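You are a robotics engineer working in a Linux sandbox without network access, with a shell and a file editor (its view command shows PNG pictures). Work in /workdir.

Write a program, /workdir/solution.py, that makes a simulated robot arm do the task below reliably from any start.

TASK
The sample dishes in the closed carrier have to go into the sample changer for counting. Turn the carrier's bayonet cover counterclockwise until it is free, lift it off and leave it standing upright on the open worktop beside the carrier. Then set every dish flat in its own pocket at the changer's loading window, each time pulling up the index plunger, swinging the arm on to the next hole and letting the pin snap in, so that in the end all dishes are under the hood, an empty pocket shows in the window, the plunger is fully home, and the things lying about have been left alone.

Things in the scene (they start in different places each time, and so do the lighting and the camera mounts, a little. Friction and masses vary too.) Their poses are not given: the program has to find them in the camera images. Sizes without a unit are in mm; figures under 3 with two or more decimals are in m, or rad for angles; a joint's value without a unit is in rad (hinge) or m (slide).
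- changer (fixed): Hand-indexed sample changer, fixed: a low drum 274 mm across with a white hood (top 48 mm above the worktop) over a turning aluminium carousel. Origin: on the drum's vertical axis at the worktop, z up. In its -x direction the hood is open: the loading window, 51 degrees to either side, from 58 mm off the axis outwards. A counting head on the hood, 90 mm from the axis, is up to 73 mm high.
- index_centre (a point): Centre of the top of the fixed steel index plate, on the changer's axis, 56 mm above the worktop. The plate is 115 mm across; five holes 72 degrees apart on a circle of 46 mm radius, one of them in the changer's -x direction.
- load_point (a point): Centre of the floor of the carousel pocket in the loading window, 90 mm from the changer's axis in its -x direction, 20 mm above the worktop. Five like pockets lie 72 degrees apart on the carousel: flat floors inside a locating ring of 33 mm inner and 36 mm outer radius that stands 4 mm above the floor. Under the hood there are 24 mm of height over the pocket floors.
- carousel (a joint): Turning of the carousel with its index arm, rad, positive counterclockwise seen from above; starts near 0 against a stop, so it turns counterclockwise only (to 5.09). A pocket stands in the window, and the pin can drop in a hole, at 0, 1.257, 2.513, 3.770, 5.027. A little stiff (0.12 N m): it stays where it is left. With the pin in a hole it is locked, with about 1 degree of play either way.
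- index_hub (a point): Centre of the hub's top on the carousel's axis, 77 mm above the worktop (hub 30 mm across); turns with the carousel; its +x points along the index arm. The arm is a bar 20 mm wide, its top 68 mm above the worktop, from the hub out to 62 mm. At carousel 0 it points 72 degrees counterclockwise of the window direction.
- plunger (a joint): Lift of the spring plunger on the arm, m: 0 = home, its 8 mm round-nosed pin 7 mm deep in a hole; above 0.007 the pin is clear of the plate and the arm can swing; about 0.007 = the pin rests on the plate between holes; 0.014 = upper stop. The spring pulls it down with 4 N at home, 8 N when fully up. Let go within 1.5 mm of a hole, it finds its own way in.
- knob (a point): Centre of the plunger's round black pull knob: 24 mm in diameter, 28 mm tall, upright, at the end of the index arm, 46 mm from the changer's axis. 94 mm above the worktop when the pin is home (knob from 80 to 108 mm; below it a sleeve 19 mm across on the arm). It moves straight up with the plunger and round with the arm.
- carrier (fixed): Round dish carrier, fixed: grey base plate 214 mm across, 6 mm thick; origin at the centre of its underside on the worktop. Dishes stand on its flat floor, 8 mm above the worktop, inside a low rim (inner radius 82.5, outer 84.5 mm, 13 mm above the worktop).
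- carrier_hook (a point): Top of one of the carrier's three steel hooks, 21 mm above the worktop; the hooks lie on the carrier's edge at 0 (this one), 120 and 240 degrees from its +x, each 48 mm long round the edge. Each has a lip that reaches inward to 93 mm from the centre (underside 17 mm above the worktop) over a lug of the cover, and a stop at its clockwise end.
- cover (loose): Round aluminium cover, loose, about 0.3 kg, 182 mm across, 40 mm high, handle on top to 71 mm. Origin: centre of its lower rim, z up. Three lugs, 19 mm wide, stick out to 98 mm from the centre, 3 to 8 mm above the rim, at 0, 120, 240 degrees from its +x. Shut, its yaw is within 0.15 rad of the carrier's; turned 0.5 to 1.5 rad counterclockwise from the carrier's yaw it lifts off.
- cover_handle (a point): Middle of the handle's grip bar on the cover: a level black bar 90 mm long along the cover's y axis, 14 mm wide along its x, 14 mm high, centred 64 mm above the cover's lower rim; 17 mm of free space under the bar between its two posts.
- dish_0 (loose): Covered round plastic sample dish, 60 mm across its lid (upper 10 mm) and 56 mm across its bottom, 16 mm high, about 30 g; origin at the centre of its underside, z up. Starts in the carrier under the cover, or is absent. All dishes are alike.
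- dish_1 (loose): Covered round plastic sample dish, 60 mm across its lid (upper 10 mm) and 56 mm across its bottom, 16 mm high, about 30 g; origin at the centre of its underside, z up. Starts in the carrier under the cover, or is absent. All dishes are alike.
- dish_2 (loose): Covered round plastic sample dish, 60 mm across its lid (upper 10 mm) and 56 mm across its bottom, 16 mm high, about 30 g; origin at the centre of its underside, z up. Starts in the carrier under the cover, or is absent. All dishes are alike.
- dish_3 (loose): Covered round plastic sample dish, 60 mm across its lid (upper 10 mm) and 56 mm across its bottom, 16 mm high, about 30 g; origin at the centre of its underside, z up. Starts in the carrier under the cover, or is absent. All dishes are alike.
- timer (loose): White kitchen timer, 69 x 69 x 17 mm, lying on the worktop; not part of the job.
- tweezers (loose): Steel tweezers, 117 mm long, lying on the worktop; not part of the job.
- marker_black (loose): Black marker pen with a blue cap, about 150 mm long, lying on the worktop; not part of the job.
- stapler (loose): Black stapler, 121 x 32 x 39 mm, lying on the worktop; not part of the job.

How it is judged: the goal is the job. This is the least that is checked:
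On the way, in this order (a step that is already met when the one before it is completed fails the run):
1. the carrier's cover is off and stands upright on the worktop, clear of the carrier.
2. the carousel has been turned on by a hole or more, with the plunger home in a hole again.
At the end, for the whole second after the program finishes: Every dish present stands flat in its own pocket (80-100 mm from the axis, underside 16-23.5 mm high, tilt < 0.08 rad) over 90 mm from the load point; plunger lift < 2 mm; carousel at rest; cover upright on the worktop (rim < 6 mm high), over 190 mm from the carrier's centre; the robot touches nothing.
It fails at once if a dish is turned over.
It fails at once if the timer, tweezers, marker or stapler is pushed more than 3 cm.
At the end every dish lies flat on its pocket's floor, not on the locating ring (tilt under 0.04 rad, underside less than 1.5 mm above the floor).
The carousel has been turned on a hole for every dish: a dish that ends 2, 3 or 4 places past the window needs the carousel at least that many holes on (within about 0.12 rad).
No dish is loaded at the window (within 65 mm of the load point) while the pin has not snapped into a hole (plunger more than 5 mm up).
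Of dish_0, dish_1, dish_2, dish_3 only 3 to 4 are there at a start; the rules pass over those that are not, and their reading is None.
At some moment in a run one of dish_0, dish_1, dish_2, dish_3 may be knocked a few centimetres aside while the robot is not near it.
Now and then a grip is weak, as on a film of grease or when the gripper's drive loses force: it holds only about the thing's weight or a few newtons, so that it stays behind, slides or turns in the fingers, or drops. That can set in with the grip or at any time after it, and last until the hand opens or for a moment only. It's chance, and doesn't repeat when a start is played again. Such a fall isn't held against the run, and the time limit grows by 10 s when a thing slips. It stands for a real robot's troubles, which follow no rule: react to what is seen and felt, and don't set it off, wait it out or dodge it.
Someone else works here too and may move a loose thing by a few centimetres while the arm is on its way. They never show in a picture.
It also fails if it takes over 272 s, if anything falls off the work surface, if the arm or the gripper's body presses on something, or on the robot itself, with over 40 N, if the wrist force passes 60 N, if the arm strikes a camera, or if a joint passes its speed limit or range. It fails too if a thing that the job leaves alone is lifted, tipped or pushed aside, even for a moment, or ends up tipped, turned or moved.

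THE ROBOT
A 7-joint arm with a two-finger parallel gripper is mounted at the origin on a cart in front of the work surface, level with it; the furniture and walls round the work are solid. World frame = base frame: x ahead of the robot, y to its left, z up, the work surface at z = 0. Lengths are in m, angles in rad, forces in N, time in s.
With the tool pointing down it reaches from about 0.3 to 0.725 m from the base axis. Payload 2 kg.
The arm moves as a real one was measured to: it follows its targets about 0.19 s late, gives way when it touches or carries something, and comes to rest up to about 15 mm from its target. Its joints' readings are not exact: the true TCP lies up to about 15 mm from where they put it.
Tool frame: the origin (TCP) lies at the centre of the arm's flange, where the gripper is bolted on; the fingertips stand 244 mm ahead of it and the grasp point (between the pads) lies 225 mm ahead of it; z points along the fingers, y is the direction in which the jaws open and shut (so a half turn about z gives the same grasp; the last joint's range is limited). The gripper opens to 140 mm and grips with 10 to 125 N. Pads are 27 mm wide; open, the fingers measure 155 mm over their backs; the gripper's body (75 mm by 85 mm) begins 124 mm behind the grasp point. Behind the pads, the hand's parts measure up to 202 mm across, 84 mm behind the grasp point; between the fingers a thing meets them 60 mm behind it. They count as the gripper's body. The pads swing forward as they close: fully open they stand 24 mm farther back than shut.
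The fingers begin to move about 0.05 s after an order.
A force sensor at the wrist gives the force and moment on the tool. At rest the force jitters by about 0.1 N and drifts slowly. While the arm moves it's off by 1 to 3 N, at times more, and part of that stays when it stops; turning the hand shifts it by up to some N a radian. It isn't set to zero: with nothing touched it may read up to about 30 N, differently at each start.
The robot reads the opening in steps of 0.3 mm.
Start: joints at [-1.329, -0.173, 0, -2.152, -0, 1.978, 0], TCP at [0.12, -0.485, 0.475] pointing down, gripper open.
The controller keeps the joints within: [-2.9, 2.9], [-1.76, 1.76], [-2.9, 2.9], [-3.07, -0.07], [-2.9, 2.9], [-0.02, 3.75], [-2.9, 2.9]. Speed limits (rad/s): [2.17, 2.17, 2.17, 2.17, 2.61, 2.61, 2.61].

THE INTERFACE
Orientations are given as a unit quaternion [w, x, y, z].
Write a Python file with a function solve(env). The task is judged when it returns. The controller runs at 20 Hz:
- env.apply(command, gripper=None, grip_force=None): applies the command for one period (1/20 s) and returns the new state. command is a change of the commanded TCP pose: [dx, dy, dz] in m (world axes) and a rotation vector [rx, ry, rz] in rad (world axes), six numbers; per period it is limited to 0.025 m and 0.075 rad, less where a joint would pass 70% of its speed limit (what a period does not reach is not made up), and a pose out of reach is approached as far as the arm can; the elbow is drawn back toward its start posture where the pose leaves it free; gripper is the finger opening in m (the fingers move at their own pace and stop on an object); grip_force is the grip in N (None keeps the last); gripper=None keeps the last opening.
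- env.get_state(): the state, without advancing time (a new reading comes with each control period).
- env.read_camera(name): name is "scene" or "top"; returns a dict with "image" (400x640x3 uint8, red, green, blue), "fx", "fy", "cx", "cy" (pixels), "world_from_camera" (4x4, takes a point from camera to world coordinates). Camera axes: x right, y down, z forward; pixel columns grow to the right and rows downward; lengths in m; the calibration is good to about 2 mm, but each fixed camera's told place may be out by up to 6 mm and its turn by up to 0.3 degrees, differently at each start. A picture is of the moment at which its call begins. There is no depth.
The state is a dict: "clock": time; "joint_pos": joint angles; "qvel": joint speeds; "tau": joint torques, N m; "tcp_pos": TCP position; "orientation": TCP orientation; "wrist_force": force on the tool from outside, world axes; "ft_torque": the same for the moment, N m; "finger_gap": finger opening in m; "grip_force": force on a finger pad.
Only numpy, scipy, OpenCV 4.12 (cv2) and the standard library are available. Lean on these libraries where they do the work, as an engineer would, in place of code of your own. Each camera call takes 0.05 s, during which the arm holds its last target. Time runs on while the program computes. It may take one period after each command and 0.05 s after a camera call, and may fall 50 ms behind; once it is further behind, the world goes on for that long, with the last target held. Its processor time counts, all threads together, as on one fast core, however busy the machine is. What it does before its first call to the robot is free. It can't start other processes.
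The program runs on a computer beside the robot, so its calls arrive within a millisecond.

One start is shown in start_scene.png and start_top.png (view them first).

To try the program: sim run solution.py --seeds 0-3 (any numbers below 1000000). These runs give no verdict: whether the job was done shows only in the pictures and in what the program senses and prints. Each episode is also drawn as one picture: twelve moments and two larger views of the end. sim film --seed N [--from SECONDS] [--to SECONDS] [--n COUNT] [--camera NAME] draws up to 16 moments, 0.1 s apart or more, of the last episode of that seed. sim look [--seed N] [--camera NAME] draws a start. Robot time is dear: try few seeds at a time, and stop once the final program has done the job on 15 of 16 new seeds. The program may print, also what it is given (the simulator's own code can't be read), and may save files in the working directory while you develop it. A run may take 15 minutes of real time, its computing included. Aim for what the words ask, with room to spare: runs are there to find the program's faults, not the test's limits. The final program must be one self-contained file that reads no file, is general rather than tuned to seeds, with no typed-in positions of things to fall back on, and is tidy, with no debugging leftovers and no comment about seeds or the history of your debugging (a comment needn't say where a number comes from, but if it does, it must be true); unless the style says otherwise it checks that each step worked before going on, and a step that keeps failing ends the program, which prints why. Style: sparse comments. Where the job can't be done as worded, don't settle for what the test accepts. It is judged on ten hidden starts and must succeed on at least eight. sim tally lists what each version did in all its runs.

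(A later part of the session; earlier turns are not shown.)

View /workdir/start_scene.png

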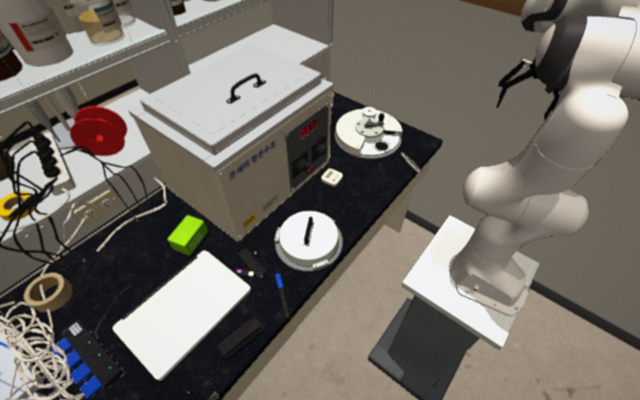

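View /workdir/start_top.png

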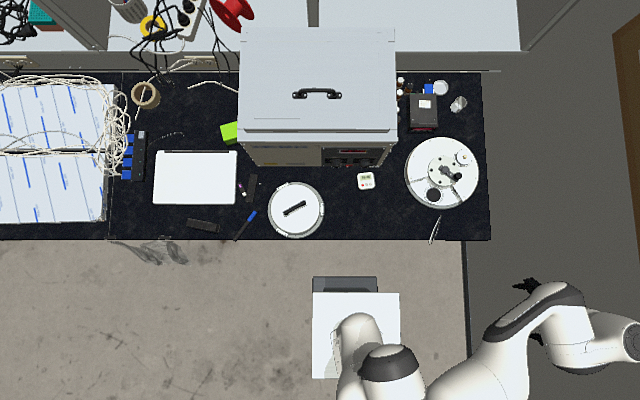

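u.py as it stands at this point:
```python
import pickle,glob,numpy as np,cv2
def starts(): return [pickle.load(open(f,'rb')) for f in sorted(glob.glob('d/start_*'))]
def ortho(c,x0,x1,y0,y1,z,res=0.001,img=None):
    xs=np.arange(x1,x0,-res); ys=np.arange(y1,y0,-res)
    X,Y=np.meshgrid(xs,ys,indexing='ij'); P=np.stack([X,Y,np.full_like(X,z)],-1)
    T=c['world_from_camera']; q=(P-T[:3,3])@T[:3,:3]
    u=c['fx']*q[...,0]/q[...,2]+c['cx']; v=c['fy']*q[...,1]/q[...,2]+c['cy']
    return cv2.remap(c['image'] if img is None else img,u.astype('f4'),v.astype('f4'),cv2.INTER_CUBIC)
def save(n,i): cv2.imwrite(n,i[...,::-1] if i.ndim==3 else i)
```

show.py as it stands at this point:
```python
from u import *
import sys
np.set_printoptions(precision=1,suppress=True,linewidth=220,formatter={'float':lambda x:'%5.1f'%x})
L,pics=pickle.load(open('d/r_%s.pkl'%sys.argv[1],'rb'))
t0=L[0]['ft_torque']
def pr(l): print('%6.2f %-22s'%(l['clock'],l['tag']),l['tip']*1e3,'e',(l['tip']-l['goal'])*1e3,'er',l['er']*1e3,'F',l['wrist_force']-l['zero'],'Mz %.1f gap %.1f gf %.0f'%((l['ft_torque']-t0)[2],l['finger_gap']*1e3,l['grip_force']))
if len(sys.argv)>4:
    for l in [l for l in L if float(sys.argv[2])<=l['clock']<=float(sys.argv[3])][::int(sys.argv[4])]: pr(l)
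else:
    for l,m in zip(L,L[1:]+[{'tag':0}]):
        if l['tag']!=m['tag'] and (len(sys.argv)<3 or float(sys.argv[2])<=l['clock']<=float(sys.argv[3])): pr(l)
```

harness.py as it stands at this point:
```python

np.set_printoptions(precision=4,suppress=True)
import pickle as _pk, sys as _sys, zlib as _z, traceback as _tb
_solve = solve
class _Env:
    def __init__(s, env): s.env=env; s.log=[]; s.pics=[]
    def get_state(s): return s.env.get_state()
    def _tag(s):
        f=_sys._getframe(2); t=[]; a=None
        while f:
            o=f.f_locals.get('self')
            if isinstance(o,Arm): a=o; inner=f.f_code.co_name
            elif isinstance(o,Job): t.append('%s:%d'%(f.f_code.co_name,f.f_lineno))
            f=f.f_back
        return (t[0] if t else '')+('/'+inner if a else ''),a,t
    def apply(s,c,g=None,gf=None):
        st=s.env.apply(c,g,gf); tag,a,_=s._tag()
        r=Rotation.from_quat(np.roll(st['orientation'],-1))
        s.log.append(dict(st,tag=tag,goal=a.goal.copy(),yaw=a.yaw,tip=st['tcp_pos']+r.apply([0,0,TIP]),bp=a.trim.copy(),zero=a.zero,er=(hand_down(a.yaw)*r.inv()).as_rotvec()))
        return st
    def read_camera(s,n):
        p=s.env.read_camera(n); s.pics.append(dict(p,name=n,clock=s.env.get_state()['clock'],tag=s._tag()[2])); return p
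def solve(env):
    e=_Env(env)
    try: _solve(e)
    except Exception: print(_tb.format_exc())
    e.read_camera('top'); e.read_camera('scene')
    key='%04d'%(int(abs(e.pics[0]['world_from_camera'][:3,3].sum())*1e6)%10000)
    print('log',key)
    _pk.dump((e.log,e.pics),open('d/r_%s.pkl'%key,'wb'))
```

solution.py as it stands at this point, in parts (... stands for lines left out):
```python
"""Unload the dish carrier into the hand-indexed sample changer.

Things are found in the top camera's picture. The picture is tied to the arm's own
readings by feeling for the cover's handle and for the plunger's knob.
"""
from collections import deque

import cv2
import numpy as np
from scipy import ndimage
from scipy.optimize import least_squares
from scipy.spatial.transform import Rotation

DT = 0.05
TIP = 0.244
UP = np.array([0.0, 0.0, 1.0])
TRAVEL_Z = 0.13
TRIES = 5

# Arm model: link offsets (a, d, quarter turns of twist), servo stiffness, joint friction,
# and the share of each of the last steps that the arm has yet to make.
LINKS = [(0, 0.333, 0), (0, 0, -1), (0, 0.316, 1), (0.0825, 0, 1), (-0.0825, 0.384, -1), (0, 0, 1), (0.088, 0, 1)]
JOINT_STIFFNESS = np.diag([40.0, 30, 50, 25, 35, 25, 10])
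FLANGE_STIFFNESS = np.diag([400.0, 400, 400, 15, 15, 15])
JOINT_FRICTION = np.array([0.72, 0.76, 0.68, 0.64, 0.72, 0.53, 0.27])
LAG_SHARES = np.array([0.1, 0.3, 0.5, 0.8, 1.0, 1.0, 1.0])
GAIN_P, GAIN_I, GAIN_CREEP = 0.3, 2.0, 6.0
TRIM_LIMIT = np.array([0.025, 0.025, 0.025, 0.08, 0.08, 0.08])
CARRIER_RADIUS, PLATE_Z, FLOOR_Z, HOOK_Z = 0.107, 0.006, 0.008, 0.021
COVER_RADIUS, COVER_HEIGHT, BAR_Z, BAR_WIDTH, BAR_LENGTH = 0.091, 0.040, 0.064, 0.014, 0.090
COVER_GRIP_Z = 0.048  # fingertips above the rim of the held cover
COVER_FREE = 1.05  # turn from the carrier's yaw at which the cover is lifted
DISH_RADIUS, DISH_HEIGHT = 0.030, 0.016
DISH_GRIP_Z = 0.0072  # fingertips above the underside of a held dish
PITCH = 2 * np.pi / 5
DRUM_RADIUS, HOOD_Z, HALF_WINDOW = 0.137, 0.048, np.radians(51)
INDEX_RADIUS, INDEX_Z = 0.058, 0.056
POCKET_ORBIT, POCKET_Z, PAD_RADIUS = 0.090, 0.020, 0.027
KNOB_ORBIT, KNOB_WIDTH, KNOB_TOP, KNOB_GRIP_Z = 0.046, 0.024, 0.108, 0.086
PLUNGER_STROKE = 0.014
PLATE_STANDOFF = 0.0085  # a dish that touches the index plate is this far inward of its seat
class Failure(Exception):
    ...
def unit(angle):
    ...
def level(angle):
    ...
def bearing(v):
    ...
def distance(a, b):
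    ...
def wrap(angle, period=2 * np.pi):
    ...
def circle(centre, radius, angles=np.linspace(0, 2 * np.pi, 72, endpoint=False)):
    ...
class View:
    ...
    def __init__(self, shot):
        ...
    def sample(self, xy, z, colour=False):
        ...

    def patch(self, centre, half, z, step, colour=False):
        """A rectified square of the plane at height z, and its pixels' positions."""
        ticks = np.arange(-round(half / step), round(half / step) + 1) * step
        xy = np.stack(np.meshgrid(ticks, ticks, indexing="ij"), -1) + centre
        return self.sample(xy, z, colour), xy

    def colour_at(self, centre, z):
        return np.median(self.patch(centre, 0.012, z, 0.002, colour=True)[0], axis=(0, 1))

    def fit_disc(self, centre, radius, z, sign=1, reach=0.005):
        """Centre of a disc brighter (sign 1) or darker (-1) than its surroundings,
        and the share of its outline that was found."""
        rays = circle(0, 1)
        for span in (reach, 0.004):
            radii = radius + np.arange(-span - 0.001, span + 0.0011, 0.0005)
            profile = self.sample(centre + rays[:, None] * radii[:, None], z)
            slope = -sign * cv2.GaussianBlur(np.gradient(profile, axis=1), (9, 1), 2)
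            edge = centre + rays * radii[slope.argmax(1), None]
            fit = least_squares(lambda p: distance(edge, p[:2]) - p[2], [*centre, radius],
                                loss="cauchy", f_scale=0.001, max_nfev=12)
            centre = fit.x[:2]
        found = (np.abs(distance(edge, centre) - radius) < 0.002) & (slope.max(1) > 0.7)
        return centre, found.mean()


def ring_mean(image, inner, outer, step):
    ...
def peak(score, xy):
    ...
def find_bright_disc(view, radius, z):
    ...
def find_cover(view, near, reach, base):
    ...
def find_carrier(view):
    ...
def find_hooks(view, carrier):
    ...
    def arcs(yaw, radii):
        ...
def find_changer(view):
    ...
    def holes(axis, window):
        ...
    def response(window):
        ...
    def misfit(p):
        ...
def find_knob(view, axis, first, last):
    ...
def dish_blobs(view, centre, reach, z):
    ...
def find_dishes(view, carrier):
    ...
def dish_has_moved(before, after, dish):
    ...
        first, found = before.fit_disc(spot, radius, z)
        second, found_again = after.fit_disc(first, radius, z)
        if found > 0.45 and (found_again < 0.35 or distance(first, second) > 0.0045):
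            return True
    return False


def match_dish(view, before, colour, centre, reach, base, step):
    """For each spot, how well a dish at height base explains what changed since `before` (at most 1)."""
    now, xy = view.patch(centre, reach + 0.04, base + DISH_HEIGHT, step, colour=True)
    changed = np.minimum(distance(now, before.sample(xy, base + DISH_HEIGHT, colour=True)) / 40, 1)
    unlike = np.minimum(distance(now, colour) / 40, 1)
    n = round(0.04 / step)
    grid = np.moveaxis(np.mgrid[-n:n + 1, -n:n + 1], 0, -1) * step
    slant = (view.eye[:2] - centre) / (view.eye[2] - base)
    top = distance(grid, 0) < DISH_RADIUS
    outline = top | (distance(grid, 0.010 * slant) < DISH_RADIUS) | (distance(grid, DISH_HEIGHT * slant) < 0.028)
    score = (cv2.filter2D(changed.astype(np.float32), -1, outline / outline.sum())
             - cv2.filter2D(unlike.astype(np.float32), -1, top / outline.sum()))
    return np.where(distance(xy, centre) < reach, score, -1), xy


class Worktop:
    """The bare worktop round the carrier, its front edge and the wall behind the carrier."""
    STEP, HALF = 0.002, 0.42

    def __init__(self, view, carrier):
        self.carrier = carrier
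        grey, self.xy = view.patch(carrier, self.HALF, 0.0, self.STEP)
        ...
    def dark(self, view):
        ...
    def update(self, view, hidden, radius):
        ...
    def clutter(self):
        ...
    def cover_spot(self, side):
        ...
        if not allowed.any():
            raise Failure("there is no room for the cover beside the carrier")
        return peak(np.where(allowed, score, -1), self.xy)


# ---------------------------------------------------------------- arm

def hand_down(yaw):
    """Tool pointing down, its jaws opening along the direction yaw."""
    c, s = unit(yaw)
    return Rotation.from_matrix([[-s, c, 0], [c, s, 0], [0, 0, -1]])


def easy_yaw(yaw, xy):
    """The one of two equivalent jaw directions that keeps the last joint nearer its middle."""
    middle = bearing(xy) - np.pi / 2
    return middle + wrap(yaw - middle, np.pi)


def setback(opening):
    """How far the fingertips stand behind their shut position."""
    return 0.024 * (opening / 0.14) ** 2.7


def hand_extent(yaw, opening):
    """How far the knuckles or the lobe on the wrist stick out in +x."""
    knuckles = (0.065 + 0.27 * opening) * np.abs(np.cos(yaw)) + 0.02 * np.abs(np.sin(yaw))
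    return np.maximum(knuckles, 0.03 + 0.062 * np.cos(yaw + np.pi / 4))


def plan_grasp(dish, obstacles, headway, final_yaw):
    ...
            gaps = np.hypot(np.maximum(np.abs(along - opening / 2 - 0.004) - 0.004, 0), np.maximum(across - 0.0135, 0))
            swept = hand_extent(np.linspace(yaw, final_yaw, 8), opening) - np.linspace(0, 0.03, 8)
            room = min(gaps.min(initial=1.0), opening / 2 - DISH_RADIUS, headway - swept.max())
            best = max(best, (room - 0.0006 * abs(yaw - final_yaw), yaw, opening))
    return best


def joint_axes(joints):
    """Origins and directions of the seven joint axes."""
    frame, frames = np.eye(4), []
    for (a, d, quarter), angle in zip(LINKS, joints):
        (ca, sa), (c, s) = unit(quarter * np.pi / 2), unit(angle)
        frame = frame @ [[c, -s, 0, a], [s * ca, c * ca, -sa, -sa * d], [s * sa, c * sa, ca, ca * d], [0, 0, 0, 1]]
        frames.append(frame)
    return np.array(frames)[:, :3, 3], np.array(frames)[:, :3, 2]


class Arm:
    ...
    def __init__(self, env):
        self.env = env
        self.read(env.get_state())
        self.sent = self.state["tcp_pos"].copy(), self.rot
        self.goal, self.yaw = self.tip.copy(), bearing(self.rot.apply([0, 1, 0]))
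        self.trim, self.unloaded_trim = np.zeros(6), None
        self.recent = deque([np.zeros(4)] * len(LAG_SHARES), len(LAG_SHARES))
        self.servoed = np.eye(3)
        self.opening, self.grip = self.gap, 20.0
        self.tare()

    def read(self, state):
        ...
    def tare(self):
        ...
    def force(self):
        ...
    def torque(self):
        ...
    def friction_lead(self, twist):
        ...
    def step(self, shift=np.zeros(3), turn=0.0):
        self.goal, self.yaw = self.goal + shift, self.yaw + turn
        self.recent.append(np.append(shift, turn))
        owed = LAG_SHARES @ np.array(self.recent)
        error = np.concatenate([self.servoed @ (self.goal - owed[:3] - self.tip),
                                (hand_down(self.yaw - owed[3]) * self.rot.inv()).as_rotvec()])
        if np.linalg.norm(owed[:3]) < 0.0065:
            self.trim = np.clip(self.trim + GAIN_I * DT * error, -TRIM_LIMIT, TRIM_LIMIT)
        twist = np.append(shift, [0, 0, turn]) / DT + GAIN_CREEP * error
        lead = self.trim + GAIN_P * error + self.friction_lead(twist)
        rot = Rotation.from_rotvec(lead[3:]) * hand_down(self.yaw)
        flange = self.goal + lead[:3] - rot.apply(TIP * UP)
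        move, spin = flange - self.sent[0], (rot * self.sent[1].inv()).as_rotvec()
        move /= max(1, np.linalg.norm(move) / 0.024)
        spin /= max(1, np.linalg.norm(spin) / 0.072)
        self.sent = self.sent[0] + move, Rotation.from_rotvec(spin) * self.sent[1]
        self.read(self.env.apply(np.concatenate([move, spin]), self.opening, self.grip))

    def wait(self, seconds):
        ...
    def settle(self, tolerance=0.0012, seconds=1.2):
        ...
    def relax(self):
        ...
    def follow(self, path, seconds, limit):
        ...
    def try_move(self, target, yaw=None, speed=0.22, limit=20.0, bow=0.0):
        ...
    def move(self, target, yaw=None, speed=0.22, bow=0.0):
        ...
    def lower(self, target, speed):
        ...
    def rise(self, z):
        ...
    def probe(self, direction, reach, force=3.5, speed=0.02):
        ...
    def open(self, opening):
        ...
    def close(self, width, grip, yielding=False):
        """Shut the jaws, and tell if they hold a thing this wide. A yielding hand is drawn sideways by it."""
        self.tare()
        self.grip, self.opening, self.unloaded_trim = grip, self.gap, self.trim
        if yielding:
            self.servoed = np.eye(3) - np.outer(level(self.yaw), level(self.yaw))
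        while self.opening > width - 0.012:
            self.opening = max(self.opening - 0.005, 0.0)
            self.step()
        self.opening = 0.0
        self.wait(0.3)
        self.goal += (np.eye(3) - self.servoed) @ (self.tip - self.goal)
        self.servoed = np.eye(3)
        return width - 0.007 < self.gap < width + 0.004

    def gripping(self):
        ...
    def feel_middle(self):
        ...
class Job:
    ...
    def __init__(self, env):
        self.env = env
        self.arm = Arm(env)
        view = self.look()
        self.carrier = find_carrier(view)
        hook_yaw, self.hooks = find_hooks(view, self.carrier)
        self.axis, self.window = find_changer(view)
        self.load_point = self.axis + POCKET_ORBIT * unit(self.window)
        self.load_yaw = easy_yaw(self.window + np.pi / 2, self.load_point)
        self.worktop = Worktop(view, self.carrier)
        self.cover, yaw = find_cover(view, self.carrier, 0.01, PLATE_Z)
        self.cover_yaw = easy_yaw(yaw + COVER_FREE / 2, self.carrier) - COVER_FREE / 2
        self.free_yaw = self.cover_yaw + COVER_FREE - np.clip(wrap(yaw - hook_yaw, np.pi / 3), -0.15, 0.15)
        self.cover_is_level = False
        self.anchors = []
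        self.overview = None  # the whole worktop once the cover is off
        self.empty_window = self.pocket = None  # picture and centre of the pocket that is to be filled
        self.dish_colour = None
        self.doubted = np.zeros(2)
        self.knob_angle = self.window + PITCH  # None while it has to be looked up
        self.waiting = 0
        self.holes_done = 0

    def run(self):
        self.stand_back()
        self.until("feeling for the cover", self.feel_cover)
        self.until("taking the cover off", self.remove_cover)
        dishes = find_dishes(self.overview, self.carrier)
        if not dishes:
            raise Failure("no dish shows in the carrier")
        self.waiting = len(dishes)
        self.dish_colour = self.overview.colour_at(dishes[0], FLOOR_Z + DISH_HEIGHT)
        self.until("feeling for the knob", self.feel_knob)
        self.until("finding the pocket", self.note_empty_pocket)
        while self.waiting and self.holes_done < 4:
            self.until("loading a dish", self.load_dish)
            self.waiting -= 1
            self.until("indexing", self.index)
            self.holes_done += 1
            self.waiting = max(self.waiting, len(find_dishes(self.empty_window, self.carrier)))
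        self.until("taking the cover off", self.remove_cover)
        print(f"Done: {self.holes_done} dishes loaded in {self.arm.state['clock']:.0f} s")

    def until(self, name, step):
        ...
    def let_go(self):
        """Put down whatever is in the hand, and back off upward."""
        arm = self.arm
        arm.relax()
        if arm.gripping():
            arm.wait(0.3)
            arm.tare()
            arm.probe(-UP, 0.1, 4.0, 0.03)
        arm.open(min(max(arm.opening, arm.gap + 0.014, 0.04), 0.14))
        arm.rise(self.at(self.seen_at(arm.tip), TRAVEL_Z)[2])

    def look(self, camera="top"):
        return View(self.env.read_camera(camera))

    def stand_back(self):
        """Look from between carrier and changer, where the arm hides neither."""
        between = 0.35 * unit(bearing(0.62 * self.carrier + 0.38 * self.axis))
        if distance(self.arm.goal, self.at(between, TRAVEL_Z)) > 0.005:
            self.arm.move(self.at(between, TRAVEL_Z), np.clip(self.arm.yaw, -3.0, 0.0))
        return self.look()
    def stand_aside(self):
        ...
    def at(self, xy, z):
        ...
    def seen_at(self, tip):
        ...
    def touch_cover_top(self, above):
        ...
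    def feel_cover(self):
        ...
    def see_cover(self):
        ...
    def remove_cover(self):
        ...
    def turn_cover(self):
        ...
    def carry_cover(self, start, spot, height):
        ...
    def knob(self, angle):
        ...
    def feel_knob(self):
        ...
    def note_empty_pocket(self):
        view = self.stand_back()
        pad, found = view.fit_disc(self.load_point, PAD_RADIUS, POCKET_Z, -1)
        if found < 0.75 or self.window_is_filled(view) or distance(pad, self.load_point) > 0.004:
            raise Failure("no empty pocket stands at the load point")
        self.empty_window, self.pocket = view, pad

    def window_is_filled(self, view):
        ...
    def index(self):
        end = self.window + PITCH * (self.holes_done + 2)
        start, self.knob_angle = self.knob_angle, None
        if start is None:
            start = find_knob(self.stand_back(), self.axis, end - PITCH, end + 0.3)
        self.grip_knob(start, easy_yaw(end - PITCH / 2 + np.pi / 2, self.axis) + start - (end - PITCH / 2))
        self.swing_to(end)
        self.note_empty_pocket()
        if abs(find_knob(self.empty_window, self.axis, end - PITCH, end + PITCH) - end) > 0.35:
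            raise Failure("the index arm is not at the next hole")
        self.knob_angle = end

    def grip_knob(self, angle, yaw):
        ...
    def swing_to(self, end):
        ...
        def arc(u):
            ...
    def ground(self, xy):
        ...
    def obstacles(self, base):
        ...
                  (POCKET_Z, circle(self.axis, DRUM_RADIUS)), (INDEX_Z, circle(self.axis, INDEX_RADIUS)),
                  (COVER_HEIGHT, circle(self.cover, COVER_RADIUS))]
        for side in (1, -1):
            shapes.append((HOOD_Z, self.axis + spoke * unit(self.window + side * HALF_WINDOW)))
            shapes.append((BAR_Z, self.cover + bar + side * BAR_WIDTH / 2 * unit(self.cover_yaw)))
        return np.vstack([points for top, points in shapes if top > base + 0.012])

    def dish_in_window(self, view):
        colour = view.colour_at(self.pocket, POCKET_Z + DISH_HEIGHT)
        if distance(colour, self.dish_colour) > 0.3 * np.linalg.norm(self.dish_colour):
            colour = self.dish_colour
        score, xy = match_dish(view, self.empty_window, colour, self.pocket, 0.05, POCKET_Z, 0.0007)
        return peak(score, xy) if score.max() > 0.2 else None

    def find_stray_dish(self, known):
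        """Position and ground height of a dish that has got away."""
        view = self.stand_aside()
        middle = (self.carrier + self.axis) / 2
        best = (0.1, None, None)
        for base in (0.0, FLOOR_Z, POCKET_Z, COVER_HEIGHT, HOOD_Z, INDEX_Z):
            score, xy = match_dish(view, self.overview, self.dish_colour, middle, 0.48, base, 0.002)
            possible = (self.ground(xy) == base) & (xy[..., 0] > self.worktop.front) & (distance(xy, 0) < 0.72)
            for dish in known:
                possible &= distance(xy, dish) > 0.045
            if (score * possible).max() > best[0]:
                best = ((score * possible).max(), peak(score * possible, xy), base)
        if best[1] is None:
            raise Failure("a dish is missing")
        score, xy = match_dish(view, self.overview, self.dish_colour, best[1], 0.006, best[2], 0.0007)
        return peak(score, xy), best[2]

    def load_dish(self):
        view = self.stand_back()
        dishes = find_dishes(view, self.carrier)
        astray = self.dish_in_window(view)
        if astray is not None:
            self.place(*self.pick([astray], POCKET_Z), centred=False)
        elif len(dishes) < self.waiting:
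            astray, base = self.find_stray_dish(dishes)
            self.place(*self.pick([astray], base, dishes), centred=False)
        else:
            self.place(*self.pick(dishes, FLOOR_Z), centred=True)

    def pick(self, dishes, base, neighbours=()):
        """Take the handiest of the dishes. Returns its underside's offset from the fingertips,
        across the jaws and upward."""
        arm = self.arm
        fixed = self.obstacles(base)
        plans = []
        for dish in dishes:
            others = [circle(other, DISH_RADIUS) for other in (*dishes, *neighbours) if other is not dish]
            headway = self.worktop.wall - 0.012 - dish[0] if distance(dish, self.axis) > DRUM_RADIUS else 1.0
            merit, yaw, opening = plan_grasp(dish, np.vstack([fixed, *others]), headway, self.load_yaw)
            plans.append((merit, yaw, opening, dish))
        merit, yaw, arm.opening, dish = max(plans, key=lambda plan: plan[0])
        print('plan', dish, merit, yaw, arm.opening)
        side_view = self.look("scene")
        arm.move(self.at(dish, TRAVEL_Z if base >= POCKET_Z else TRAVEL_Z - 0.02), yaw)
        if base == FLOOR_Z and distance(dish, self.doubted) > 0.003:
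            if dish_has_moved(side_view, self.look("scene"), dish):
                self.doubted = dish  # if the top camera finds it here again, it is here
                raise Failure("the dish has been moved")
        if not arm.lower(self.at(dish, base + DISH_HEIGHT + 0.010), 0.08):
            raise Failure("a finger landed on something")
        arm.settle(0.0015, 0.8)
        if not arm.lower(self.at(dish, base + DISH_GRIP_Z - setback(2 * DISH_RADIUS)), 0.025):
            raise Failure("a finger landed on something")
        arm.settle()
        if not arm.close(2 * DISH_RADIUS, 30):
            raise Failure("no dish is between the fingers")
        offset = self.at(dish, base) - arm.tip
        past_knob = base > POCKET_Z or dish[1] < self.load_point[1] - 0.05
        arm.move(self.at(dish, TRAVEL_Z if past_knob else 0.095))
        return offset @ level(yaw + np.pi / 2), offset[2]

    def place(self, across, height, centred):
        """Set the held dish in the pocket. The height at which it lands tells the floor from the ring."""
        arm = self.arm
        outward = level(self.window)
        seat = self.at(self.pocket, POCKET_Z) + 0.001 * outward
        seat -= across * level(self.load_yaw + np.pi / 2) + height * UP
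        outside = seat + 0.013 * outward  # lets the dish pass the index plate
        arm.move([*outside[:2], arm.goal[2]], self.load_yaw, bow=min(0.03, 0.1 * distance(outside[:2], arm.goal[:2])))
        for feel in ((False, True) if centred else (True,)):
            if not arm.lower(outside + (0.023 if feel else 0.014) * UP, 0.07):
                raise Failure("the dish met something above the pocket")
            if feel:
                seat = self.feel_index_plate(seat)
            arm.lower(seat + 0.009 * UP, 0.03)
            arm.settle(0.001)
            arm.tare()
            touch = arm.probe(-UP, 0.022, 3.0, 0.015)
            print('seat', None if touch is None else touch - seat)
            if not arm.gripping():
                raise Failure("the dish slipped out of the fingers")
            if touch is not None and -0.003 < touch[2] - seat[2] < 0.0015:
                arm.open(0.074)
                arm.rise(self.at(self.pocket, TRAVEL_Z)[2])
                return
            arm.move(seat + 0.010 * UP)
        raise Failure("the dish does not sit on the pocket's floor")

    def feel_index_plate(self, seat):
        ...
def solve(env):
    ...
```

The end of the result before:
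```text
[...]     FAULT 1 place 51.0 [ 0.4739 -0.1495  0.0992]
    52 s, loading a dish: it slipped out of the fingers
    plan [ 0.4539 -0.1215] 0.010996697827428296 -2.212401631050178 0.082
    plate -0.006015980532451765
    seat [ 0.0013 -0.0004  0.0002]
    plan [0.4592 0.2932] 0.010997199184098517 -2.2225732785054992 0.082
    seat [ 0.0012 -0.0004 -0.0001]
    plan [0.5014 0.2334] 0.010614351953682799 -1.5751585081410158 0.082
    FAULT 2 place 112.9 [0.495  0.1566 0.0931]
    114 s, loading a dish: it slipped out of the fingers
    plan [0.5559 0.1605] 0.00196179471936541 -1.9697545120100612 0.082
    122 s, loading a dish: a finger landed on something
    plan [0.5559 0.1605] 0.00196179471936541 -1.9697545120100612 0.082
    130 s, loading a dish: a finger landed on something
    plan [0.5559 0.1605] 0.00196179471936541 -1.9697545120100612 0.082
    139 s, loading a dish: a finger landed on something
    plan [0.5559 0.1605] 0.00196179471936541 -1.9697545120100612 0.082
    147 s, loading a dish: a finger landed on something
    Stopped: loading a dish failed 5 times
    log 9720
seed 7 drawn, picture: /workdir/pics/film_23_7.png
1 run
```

```bash
cd /workdir; python3 - <<'E'
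from u import *
o=[]
for k,ts in (('4314',[25,39,50,119]),('9720',[52,114.5,117,130])):
    L,pics=pickle.load(open('d/r_%s.pkl'%k,'rb'))
    for t in ts:
        p=[p for p in pics if p['name']=='top' and p['clock']>t-.6 and 'aside' in str(p['tag'])][0]
        im=ortho(p,0.28,0.72,-0.46,0.38,0.03,0.0009).copy();cv2.putText(im,'%s %.1f'%(k,p['clock']),(3,14),0,.5,(255,255,0),1);o.append(im)
save('a.png',np.vstack([np.hstack(o[i:i+2]) for i in range(0,8,2)]))
E
python3 show.py 4314 24 56; python3 show.py 9720 117 123
```

View /workdir/a.png

```text
 24.93 carry_cover:690/move   [446.5  55.7  92.7] e [  9.6  27.2   2.4] er [  0.3  -7.7  -0.7] F [  1.7  -0.7   2.8] Mz 1.1 gap 1.3 gf 0
 25.18 let_go:571/open        [443.3  43.6  95.4] e [ -3.1 -12.0   2.7] er [ -1.3  -0.8  -1.1] F [  1.1   0.8   2.7] Mz 1.1 gap 39.8 gf 0
 25.82 let_go:572/rise        [447.9  55.1 123.1] e [  1.4  -0.5  -9.2] er [  1.1  -3.6  -6.3] F [  0.6  -0.6   0.1] Mz 1.0 gap 40.1 gf 0
 28.73 stand_aside:589/move   [233.4 -373.3 143.4] e [ -0.5   4.8   1.2] er [  4.5  -6.1 -42.4] F [ -3.6   3.6  -1.7] Mz -0.2 gap 40.1 gf 0
 31.32 touch_cover_top:614/move [451.8  97.6 134.1] e [ -6.0  -7.5   1.9] er [  2.2  -2.0 -22.3] F [  1.5   1.4   1.5] Mz -0.2 gap 79.9 gf 0
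 32.17 touch_cover_top:615/lower [456.5 103.7  79.5] e [ -1.3  -1.4   7.2] er [  0.9  -4.2  -3.8] F [ -0.1  -0.5  -1.3] Mz -0.2 gap 79.9 gf 0
 33.42 touch_cover_top:616/probe [459.1 104.8  55.6] e [  1.3  -0.3   8.4] er [  0.9   3.6  -1.0] F [ -1.7  -1.8   5.5] Mz -0.2 gap 79.9 gf 3
 33.77 remove_cover:663/move  [459.6 104.5  58.5] e [  1.9  -0.6 -10.5] er [  1.8   1.8   0.3] F [  2.4   1.4  -6.2] Mz -0.2 gap 79.9 gf 0
 33.98 remove_cover:664/open  [459.9 104.8  65.3] e [  2.1  -0.3  -3.6] er [  2.5   3.4   1.3] F [  1.9   1.0  -5.2] Mz -0.2 gap 50.2 gf 0
 34.83 remove_cover:665/settle [458.7 105.3  69.4] e [  0.9   0.3   0.4] er [ -0.1   2.3   0.8] F [  2.1   0.8  -6.2] Mz -0.2 gap 49.9 gf 0
 35.62 remove_cover:666/close [459.2 105.3  70.5] e [  1.4   0.2   1.5] er [ -2.1   2.1   2.1] F [  0.1  -0.7   1.6] Mz -0.3 gap 9.5 gf 88
 36.27 carry_cover:687/try_move [454.3 106.2  80.5] e [ -3.5   1.1 -13.4] er [  1.8 -13.7  -2.1] F [ -0.4   0.5  -3.7] Mz -0.2 gap 9.5 gf 88
 36.67 carry_cover:689/settle [456.1 105.4  91.4] e [ -1.6   0.3  -2.5] er [  0.5  -3.6  -0.1] F [ -0.1   0.2  -3.9] Mz -0.2 gap 9.5 gf 88
 37.67 carry_cover:690/move   [433.8  13.7  92.2] e [  1.3   5.7  -1.7] er [ -0.4  -9.9   3.5] F [ -0.7  -0.3   0.8] Mz -0.2 gap 9.5 gf 88
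 38.38 carry_cover:691/settle [431.3   8.3  93.4] e [ -1.2   0.3  -0.6] er [ -0.1  -4.6  -0.8] F [  0.1   0.2  -0.1] Mz -0.2 gap 9.5 gf 88
 39.12 carry_cover:692/lower  [432.0   8.4  64.2] e [ -0.5   0.4   8.0] er [  1.4   3.1  -1.8] F [ -3.2   2.1  11.4] Mz -0.4 gap 9.5 gf 88
 39.23 carry_cover:693/probe  [433.5   8.2  64.9] e [  1.0   0.2  10.6] er [  1.5   5.0  -1.4] F [ -1.6   0.0   7.8] Mz -0.4 gap 9.5 gf 88
 39.52 let_go:568/wait        [435.2   7.7  66.5] e [  1.7  -0.5   1.6] er [  1.5   6.4  -0.2] F [ -0.9   0.0   1.2] Mz -0.2 gap 9.5 gf 88
 39.88 let_go:570/probe       [435.0   8.6  65.4] e [  1.4   0.3  11.0] er [  1.7   5.1  -3.0] F [ -0.4   1.0   5.2] Mz -0.2 gap 9.5 gf 88
 40.08 let_go:571/open        [435.4   8.3  64.7] e [  0.4  -0.2  -0.6] er [  1.3   4.3  -1.2] F [  0.6   0.2   1.7] Mz -0.2 gap 39.5 gf 0
 40.92 let_go:572/rise        [435.2   8.7 124.6] e [  0.3   0.1  -7.7] er [  1.2  -2.7  -2.0] F [  0.3  -0.3   0.6] Mz -0.2 gap 40.1 gf 0
 43.02 stand_aside:589/move   [233.8 -369.7 142.8] e [ -0.1   8.3   0.6] er [  3.1  -4.7   2.3] F [  0.3  -0.0  -0.9] Mz -0.2 gap 40.1 gf 0
 45.17 touch_cover_top:614/move [425.9   2.4 132.8] e [ -7.7  -6.6   0.6] er [  1.7  -4.9  -4.6] F [ -0.6   2.0   0.5] Mz -0.2 gap 79.9 gf 0
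 46.02 touch_cover_top:615/lower [431.3   8.9  78.9] e [ -2.3  -0.1   6.7] er [ -3.2  -5.2  -0.7] F [ -0.3  -1.8  -0.1] Mz -0.2 gap 79.9 gf 0
 48.08 touch_cover_top:616/probe [433.9   9.1  36.2] e [  0.3   0.1   4.9] er [ -0.3   0.8  -0.6] F [ -1.5  -1.7   4.5] Mz -0.2 gap 79.9 gf 3
 48.42 remove_cover:663/move  [435.1   9.3  39.2] e [  1.5   0.2 -10.3] er [ -0.7   2.8  -1.0] F [  1.8   0.8  -5.4] Mz -0.2 gap 79.9 gf 0
 48.62 remove_cover:664/open  [435.7   9.2  46.7] e [  2.1   0.1  -2.8] er [  0.3   4.7  -1.4] F [  1.7   0.6  -5.3] Mz -0.2 gap 50.2 gf 0
 49.17 remove_cover:665/settle [434.5   9.1  50.0] e [  0.9   0.1   0.6] er [ -0.4   3.1  -0.8] F [  1.5  -0.3  -5.0] Mz -0.2 gap 49.9 gf 0
 49.98 remove_cover:666/close [434.0   9.5  49.9] e [  0.4   0.5   0.4] er [ -0.9   0.4   0.6] F [ -0.1   0.1  -0.4] Mz -0.3 gap 9.8 gf 88
 50.98 carry_cover:687/try_move [432.0   9.5  82.3] e [ -1.5   0.5  -8.0] er [ -0.2  -6.9   0.3] F [ -0.1   0.1  -1.6] Mz -0.2 gap 9.8 gf 88
 51.33 carry_cover:689/settle [432.0   9.2  87.1] e [ -1.6   0.2  -3.1] er [ -0.5  -3.8   1.2] F [ -0.2   0.3  -2.6] Mz -0.2 gap 9.8 gf 88
 51.62 carry_cover:690/move   [432.5   8.5  87.9] e [ -0.0   0.5  -2.3] er [ -0.4  -3.0   2.0] F [  0.1   0.1   0.2] Mz -0.2 gap 9.8 gf 88
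 51.83 carry_cover:691/settle [432.7   8.4  88.9] e [  0.2   0.4  -1.3] er [ -0.2  -1.7   1.5] F [  0.3   0.3   0.6] Mz -0.2 gap 9.8 gf 88
 52.52 carry_cover:692/lower  [429.5   8.7  63.6] e [ -3.0   0.7   7.3] er [ -0.2  -4.9  -1.3] F [ -0.6  -1.0  -1.0] Mz -0.2 gap 9.8 gf 88
 53.33 carry_cover:693/probe  [433.1   7.9  49.8] e [  0.6  -0.1   9.6] er [  0.0   2.4  -0.1] F [ -1.6   0.2   6.9] Mz -0.2 gap 9.8 gf 89
 53.58 carry_cover:696/open   [434.7   7.8  49.9] e [  1.6  -0.2   0.1] er [ -0.2   4.8   0.4] F [ -0.2  -0.1   3.9] Mz -0.2 gap 49.9 gf 0
 54.48 carry_cover:697/rise   [433.8   7.8 124.2] e [  0.7  -0.1  -8.1] er [  1.2  -1.2  -0.1] F [  0.7  -0.4  -0.3] Mz -0.2 gap 49.9 gf 0
117.65 stand_aside:589/move   [245.4 -354.4 143.9] e [ -0.2  12.4   1.3] er [  0.6  -0.5  -1.1] F [  0.3  -1.8   0.2] Mz -0.1 gap 40.1 gf 0
121.10 pick:865/move          [556.6 154.1 112.9] e [ -5.0  -1.8   0.9] er [ -6.4   7.0  -5.5] F [  1.3   2.2   0.6] Mz -0.0 gap 81.8 gf 0
121.70 pick:870/lower         [569.2 156.6  95.1] e [  7.6   0.6  34.5] er [  1.6  23.1  -1.8] F [ -1.9  -0.9  12.2] Mz -0.2 gap 81.8 gf 0
121.85 let_go:571/open        [573.3 156.5  94.9] e [  4.1  -0.2  -0.2] er [  3.4  35.3  -0.3] F [ -1.7  -0.2   4.5] Mz -0.1 gap 95.7 gf 0
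122.45 let_go:572/rise        [570.1 158.2 119.2] e [  0.9   1.6 -12.8] er [  1.0  -7.9   0.6] F [  1.9  -0.8  -4.4] Mz -0.0 gap 95.7 gf 0
```

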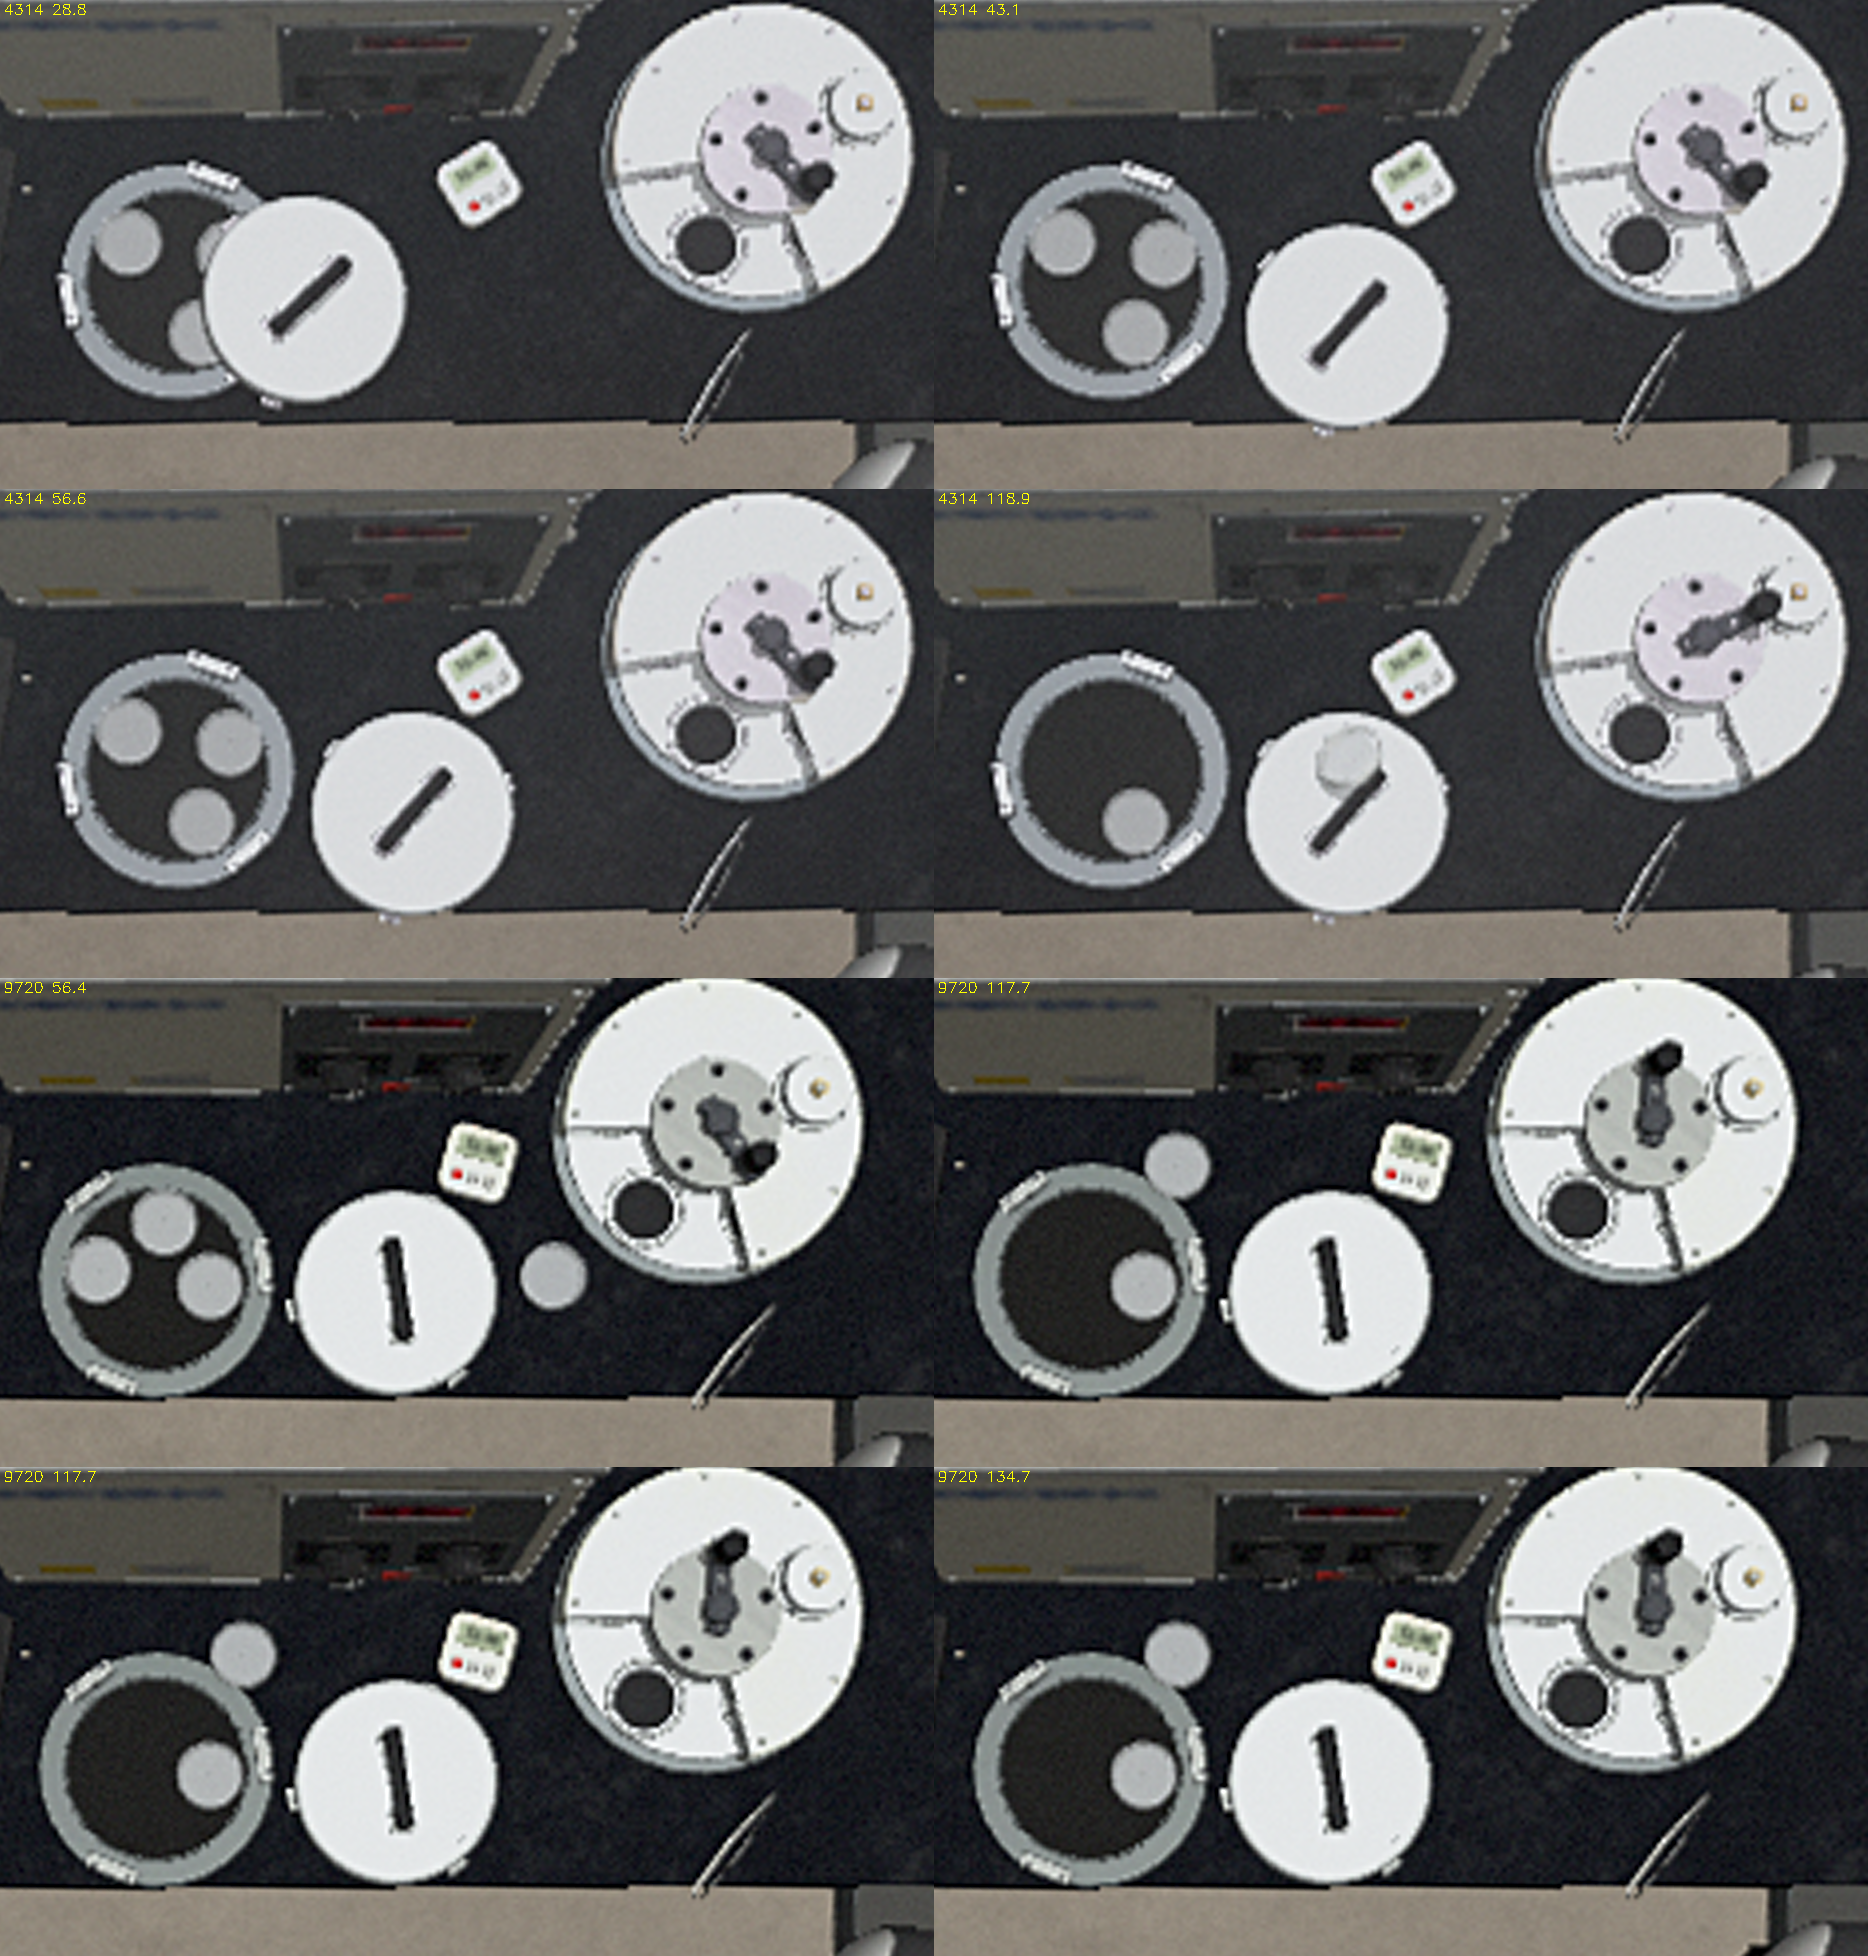

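```bash
cd /workdir; python3 - <<'E'
s=open('solution.py').read()
def rep(a,b):
    global s
    assert s.count(a)==1,a
    s=s.replace(a,b)
def between(a,b,new):
    global s
    i=s.index(a); j=s.index(b,i); s=s[:i]+new+s[j:]
between("def match_dish","class Worktop",'''def new_dish_score(view, before, shade, centre, reach, z):
    """For each spot at height z, how much a plain, light, dish-sized disc has appeared there (at most 1)."""
    step = 0.002
    now, xy = view.patch(centre, reach + 0.04, z, step, colour=True)
    grey = now.mean(-1)
    changed = np.minimum(distance(now, before.sample(xy, z, colour=True)) / 30, 1) * (grey > 0.6 * shade)
    spread = np.sqrt(np.abs(ring_mean(grey ** 2, 0, 0.022, step) - ring_mean(grey, 0, 0.022, step) ** 2))
    score = ring_mean(changed, 0, DISH_RADIUS, step) - ring_mean(changed, 0.034, 0.040, step) - spread / 150
    return np.where(distance(xy, centre) < reach, score, 0), xy


''')
between("def hand_down","def easy_yaw",'''def hand_down(yaw, lean=0.0):
    """Tool pointing down, its jaws opening along the direction yaw, leant about that direction."""
    c, s = unit(yaw)
    return Rotation.from_matrix([[-s, c, 0], [c, s, 0], [0, 0, -1]]) * Rotation.from_rotvec([0, lean, 0])


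''')
between("def hand_extent","def joint_axes",'''def hand_extent(yaw, opening, lean):
    """How far the knuckles, the wrist or the lobe on its side stick out in +x from the fingertips."""
    knuckles = (0.065 + 0.27 * opening) * np.abs(np.cos(yaw)) + 0.02 * np.abs(np.sin(yaw))
    wrist = np.maximum(0.088 * np.cos(yaw + np.pi / 4) + 0.035 * np.abs(np.sin(yaw + np.pi / 4)), 0.058)
    return np.maximum(knuckles + 0.1 * lean * np.sin(yaw), wrist + TIP * lean * np.sin(yaw))


def plan_grasp(dish, obstacles, headway, final_yaw):
    """Merit, jaw direction, opening and lean of the grasp that leaves the most room round the fingers
    and, while the hand turns on to final_yaw and draws back, within the headway in +x."""
    yaws = (bearing(dish) - np.pi / 2 + np.arange(-2.3, 2.31, 0.06))[:, None]
    offsets = obstacles[distance(obstacles, dish) < 0.08] - dish
    along = np.abs(unit(yaws[:, 0]).T @ offsets.T)
    across = np.abs(unit(yaws[:, 0] + np.pi / 2).T @ offsets.T)
    progress = np.linspace(0, 1, 8)
    plans = []
    for opening, lean in product((0.068, 0.072, 0.076, 0.082), (0.0, 0.2)):
        gaps = np.hypot(np.maximum(np.abs(along - opening / 2 - 0.004) - 0.004, 0), np.maximum(across - 0.0135, 0))
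        swept = hand_extent(yaws + progress * (final_yaw - yaws), opening, lean) - 0.03 * progress
        room = np.minimum(gaps.min(1, initial=opening / 2 - DISH_RADIUS), headway - swept.max(1))
        merit = room - 0.0006 * np.abs(yaws[:, 0] - final_yaw) - 0.03 * lean
        plans.append((merit.max(), yaws[merit.argmax(), 0], opening, lean))
    return max(plans)


''')
rep("from collections import deque\n","from collections import deque\nfrom itertools import product\n")
rep("        self.servoed = np.eye(3)\n        self.opening, self.grip","        self.servoed = np.eye(3)\n        self.lean = self.lean_goal = 0.0\n        self.opening, self.grip")
rep("        self.recent.append(np.append(shift, turn))\n","        self.lean += np.clip(self.lean_goal - self.lean, -0.01, 0.01)\n        self.recent.append(np.append(shift, turn))\n")
rep("hand_down(self.yaw - owed[3])","hand_down(self.yaw - owed[3], self.lean)")
rep("lead[3:]) * hand_down(self.yaw)","lead[3:]) * hand_down(self.yaw, self.lean)")
between("    def dish_in_window","    def load_dish",'''    def dish_in_window(self, view):
        score, xy = new_dish_score(view, self.empty_window, self.dish_shade, self.pocket, 0.05, POCKET_Z + DISH_HEIGHT)
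        return peak(score, xy) if score.max() > 0.3 else None

    def find_stray_dish(self, known):
        """Position and ground height of a dish that has got away."""
        view = self.stand_aside()
        middle = (self.carrier + self.axis) / 2
        finds = []
        for base in (0.0, FLOOR_Z, POCKET_Z, COVER_HEIGHT, HOOD_Z, INDEX_Z):
            score, xy = new_dish_score(view, self.overview, self.dish_shade, middle, 0.45, base + DISH_HEIGHT)
            likely = score > 0.25
            for merit, spot, ground in zip(score[likely], xy[likely], self.ground(xy[likely])):
                if ground == base and spot[0] > self.worktop.front and all(distance(spot, d) > 0.045 for d in known):
                    finds.append((merit, spot, base))
        if not finds:
            raise Failure("a dish is missing")
        return max(finds, key=lambda find: find[0])[1:]

''')
rep("self.dish_colour = self.overview.colour_at(dishes[0], FLOOR_Z + DISH_HEIGHT)","self.dish_shade = self.overview.shade_at(dishes[0], FLOOR_Z + DISH_HEIGHT)")
rep("        self.dish_colour = None\n","        self.dish_shade = None\n")
between("    def colour_at","    def fit_disc",'''    def shade_at(self, centre, z):
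        return np.median(self.patch(centre, 0.012, z, 0.002)[0])

''')
between("        if found < 0.75 or self.window_is_filled","    def index",'''        dark = view.shade_at(pad, POCKET_Z) < 0.6 * self.dish_shade
        if found < 0.7 or not dark or distance(pad, self.load_point) > 0.004:
            raise Failure("no empty pocket stands at the load point")
        self.empty_window, self.pocket = view, pad

''')
rep("""            merit, yaw, opening = plan_grasp(dish, np.vstack([fixed, *others]), headway, self.load_yaw)
            plans.append((merit, yaw, opening, dish))
        merit, yaw, arm.opening, dish = max(plans, key=lambda plan: plan[0])
        print('plan', dish, merit, yaw, arm.opening)
""","""            plans.append((*plan_grasp(dish, np.vstack([fixed, *others]), headway, self.load_yaw), dish))
        merit, yaw, arm.opening, arm.lean_goal, dish = max(plans, key=lambda plan: plan[0])
        print('plan', dish, merit, yaw, arm.opening, arm.lean_goal)
        grip_z = base + DISH_GRIP_Z - setback(2 * DISH_RADIUS) + 0.008 * arm.lean_goal
""")
rep("self.at(dish, base + DISH_GRIP_Z - setback(2 * DISH_RADIUS))","self.at(dish, grip_z)")
rep("""        past_knob = base > POCKET_Z or dish[1] < self.load_point[1] - 0.05
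        arm.move(self.at(dish, TRAVEL_Z if past_knob else 0.095))
""","""        if base == COVER_HEIGHT:  # the dish may have slid under the handle
            arm.move(arm.goal + 0.02 * level(self.cover_yaw) * np.sign((dish - self.cover) @ unit(self.cover_yaw)))
        past_knob = base > COVER_HEIGHT or (dish - self.axis) @ unit(self.window) < 0.06
        arm.rise(self.at(dish, TRAVEL_Z if past_knob else CARRY_Z)[2])
""")
rep("TRAVEL_Z = 0.13\n","TRAVEL_Z, CARRY_Z = 0.13, 0.095\n")
rep("""                arm.rise(self.at(self.pocket, TRAVEL_Z)[2])
""","""                arm.rise(self.at(self.pocket, TRAVEL_Z)[2])
                arm.lean_goal = 0.0
""")
rep("""        arm.rise(self.at(self.seen_at(arm.tip), TRAVEL_Z)[2])
""","""        arm.rise(self.at(self.seen_at(arm.tip), TRAVEL_Z)[2])
        arm.lean_goal = 0.0
""")
rep("""        self.grip_knob(start, easy_yaw(end - PITCH / 2 + np.pi / 2, self.axis) + start - (end - PITCH / 2))
""","""        early = end - 0.25 * PITCH
        self.grip_knob(start, easy_yaw(early + np.pi / 2, self.axis) + start - early)
""".replace("early","late"))
open('solution.py','w').write(s)
E
sed -i 's/hand_down(a.yaw)/hand_down(a.yaw,a.lean)/' harness.py
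cat > t7.py <<'E'
from u import *
from solution import *
np.set_printoptions(precision=1,suppress=True,linewidth=250)
for k in '0369 0111 9748 8151 2753'.split():
  L,pics=pickle.load(open('d/r_%s.pkl'%k,'rb'))
  a,w=find_changer(View(pics[0]))[:2];p0=a+0.09*unit(w);R=np.array([unit(w),unit(w+np.pi/2)]);last=-9;r=[];B=None
  for p in pics[1:]:
    if p['name']=='top' and 'stand_back' in ''.join(p['tag']):
        if p['clock']-last<2: continue
        last=p['clock'];v=View(p)
        if B is not None:
            sc,xy=new_dish_score(v,B,190,pad,.05,.036); r.append('%s %.2f'%(R@(peak(sc,xy)-pad)*1e3,sc.max()) if v.shade_at(p0,.03)>90 else 'e%.2f'%sc.max())
        if v.shade_at(p0,.03)<90: B=v;pad=v.fit_disc(p0,PAD_RADIUS,POCKET_Z,-1)[0]
  print(k,*r)
for k,t in (('4314',50),('9720',0)):
  L,pics=pickle.load(open('d/r_%s.pkl'%k,'rb'))
  A=[p for p in pics if 'aside' in str(p['tag']) and p['clock']>t]
  for p in A[1:3]:
    sc,xy=new_dish_score(View(p),View(A[0]),170,np.array([.5,0]),.45,.056 if k=='4314' else .016);d=peak(sc,xy);print(k,d*1e3,sc.max(),(sc*(distance(xy,d)>.05)).max())
c=np.array([.556,.16]);print(plan_grasp(c,np.zeros((0,2)),.622-.012-c[0],-2.),hand_down(-np.pi/2,.2).apply(UP))
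E
python3 t7.py
```

```text
0369 e0.02 [2.  0.3] 0.76 e0.04 [2.  0.3] 0.78 e0.00 [2.  0.3] 0.77 e0.02
0111 e0.09 [ 2.7 -0.8] 0.78 [-4.5 -0.2] 0.79 [ 1.  -1.7] 0.78 e0.10 [ 3.7 -2.5] 0.68 e0.05 [ 5.4 -1.6] 0.83 [2.3 8.2] 0.66 [ 2.1 -8. ] 0.63 [1.7 1. ] 0.63 e0.00
9748 e0.07 [ 5.7 -0. ] 0.82 [0. 0.] 0.83 e0.07 [ 5.7 -0. ] 0.78 e0.08 [ 5.7 -0. ] 0.83 e0.00 [ 5.7 -0. ] 0.85 e0.04
8151 e0.04 [7.  1.8] 0.80 e0.04 [-3.   2.7] 0.78 e0.10 [-2.8 -0.1] 0.75 e0.07 [-2.8 -0.1] 0.77 e0.04
2753 e0.00 [-6.  0.] 0.70 e0.04 [-6.  0.] 0.72 e0.10 [-6. -2.] 0.73 e0.03
4314 [472.  10.] 0.63521063 0.41784313
4314 [474.  10.] 0.637075 0.41701022
9720 [ 454. -120.] 0.9507069 0.14994313
9720 [554. 162.] 0.91332895 0.36408773
(np.float64(0.00498235840090463), np.float64(-1.9705973348410444), 0.082, 0.2) [ 0.2  0.  -1. ]
```

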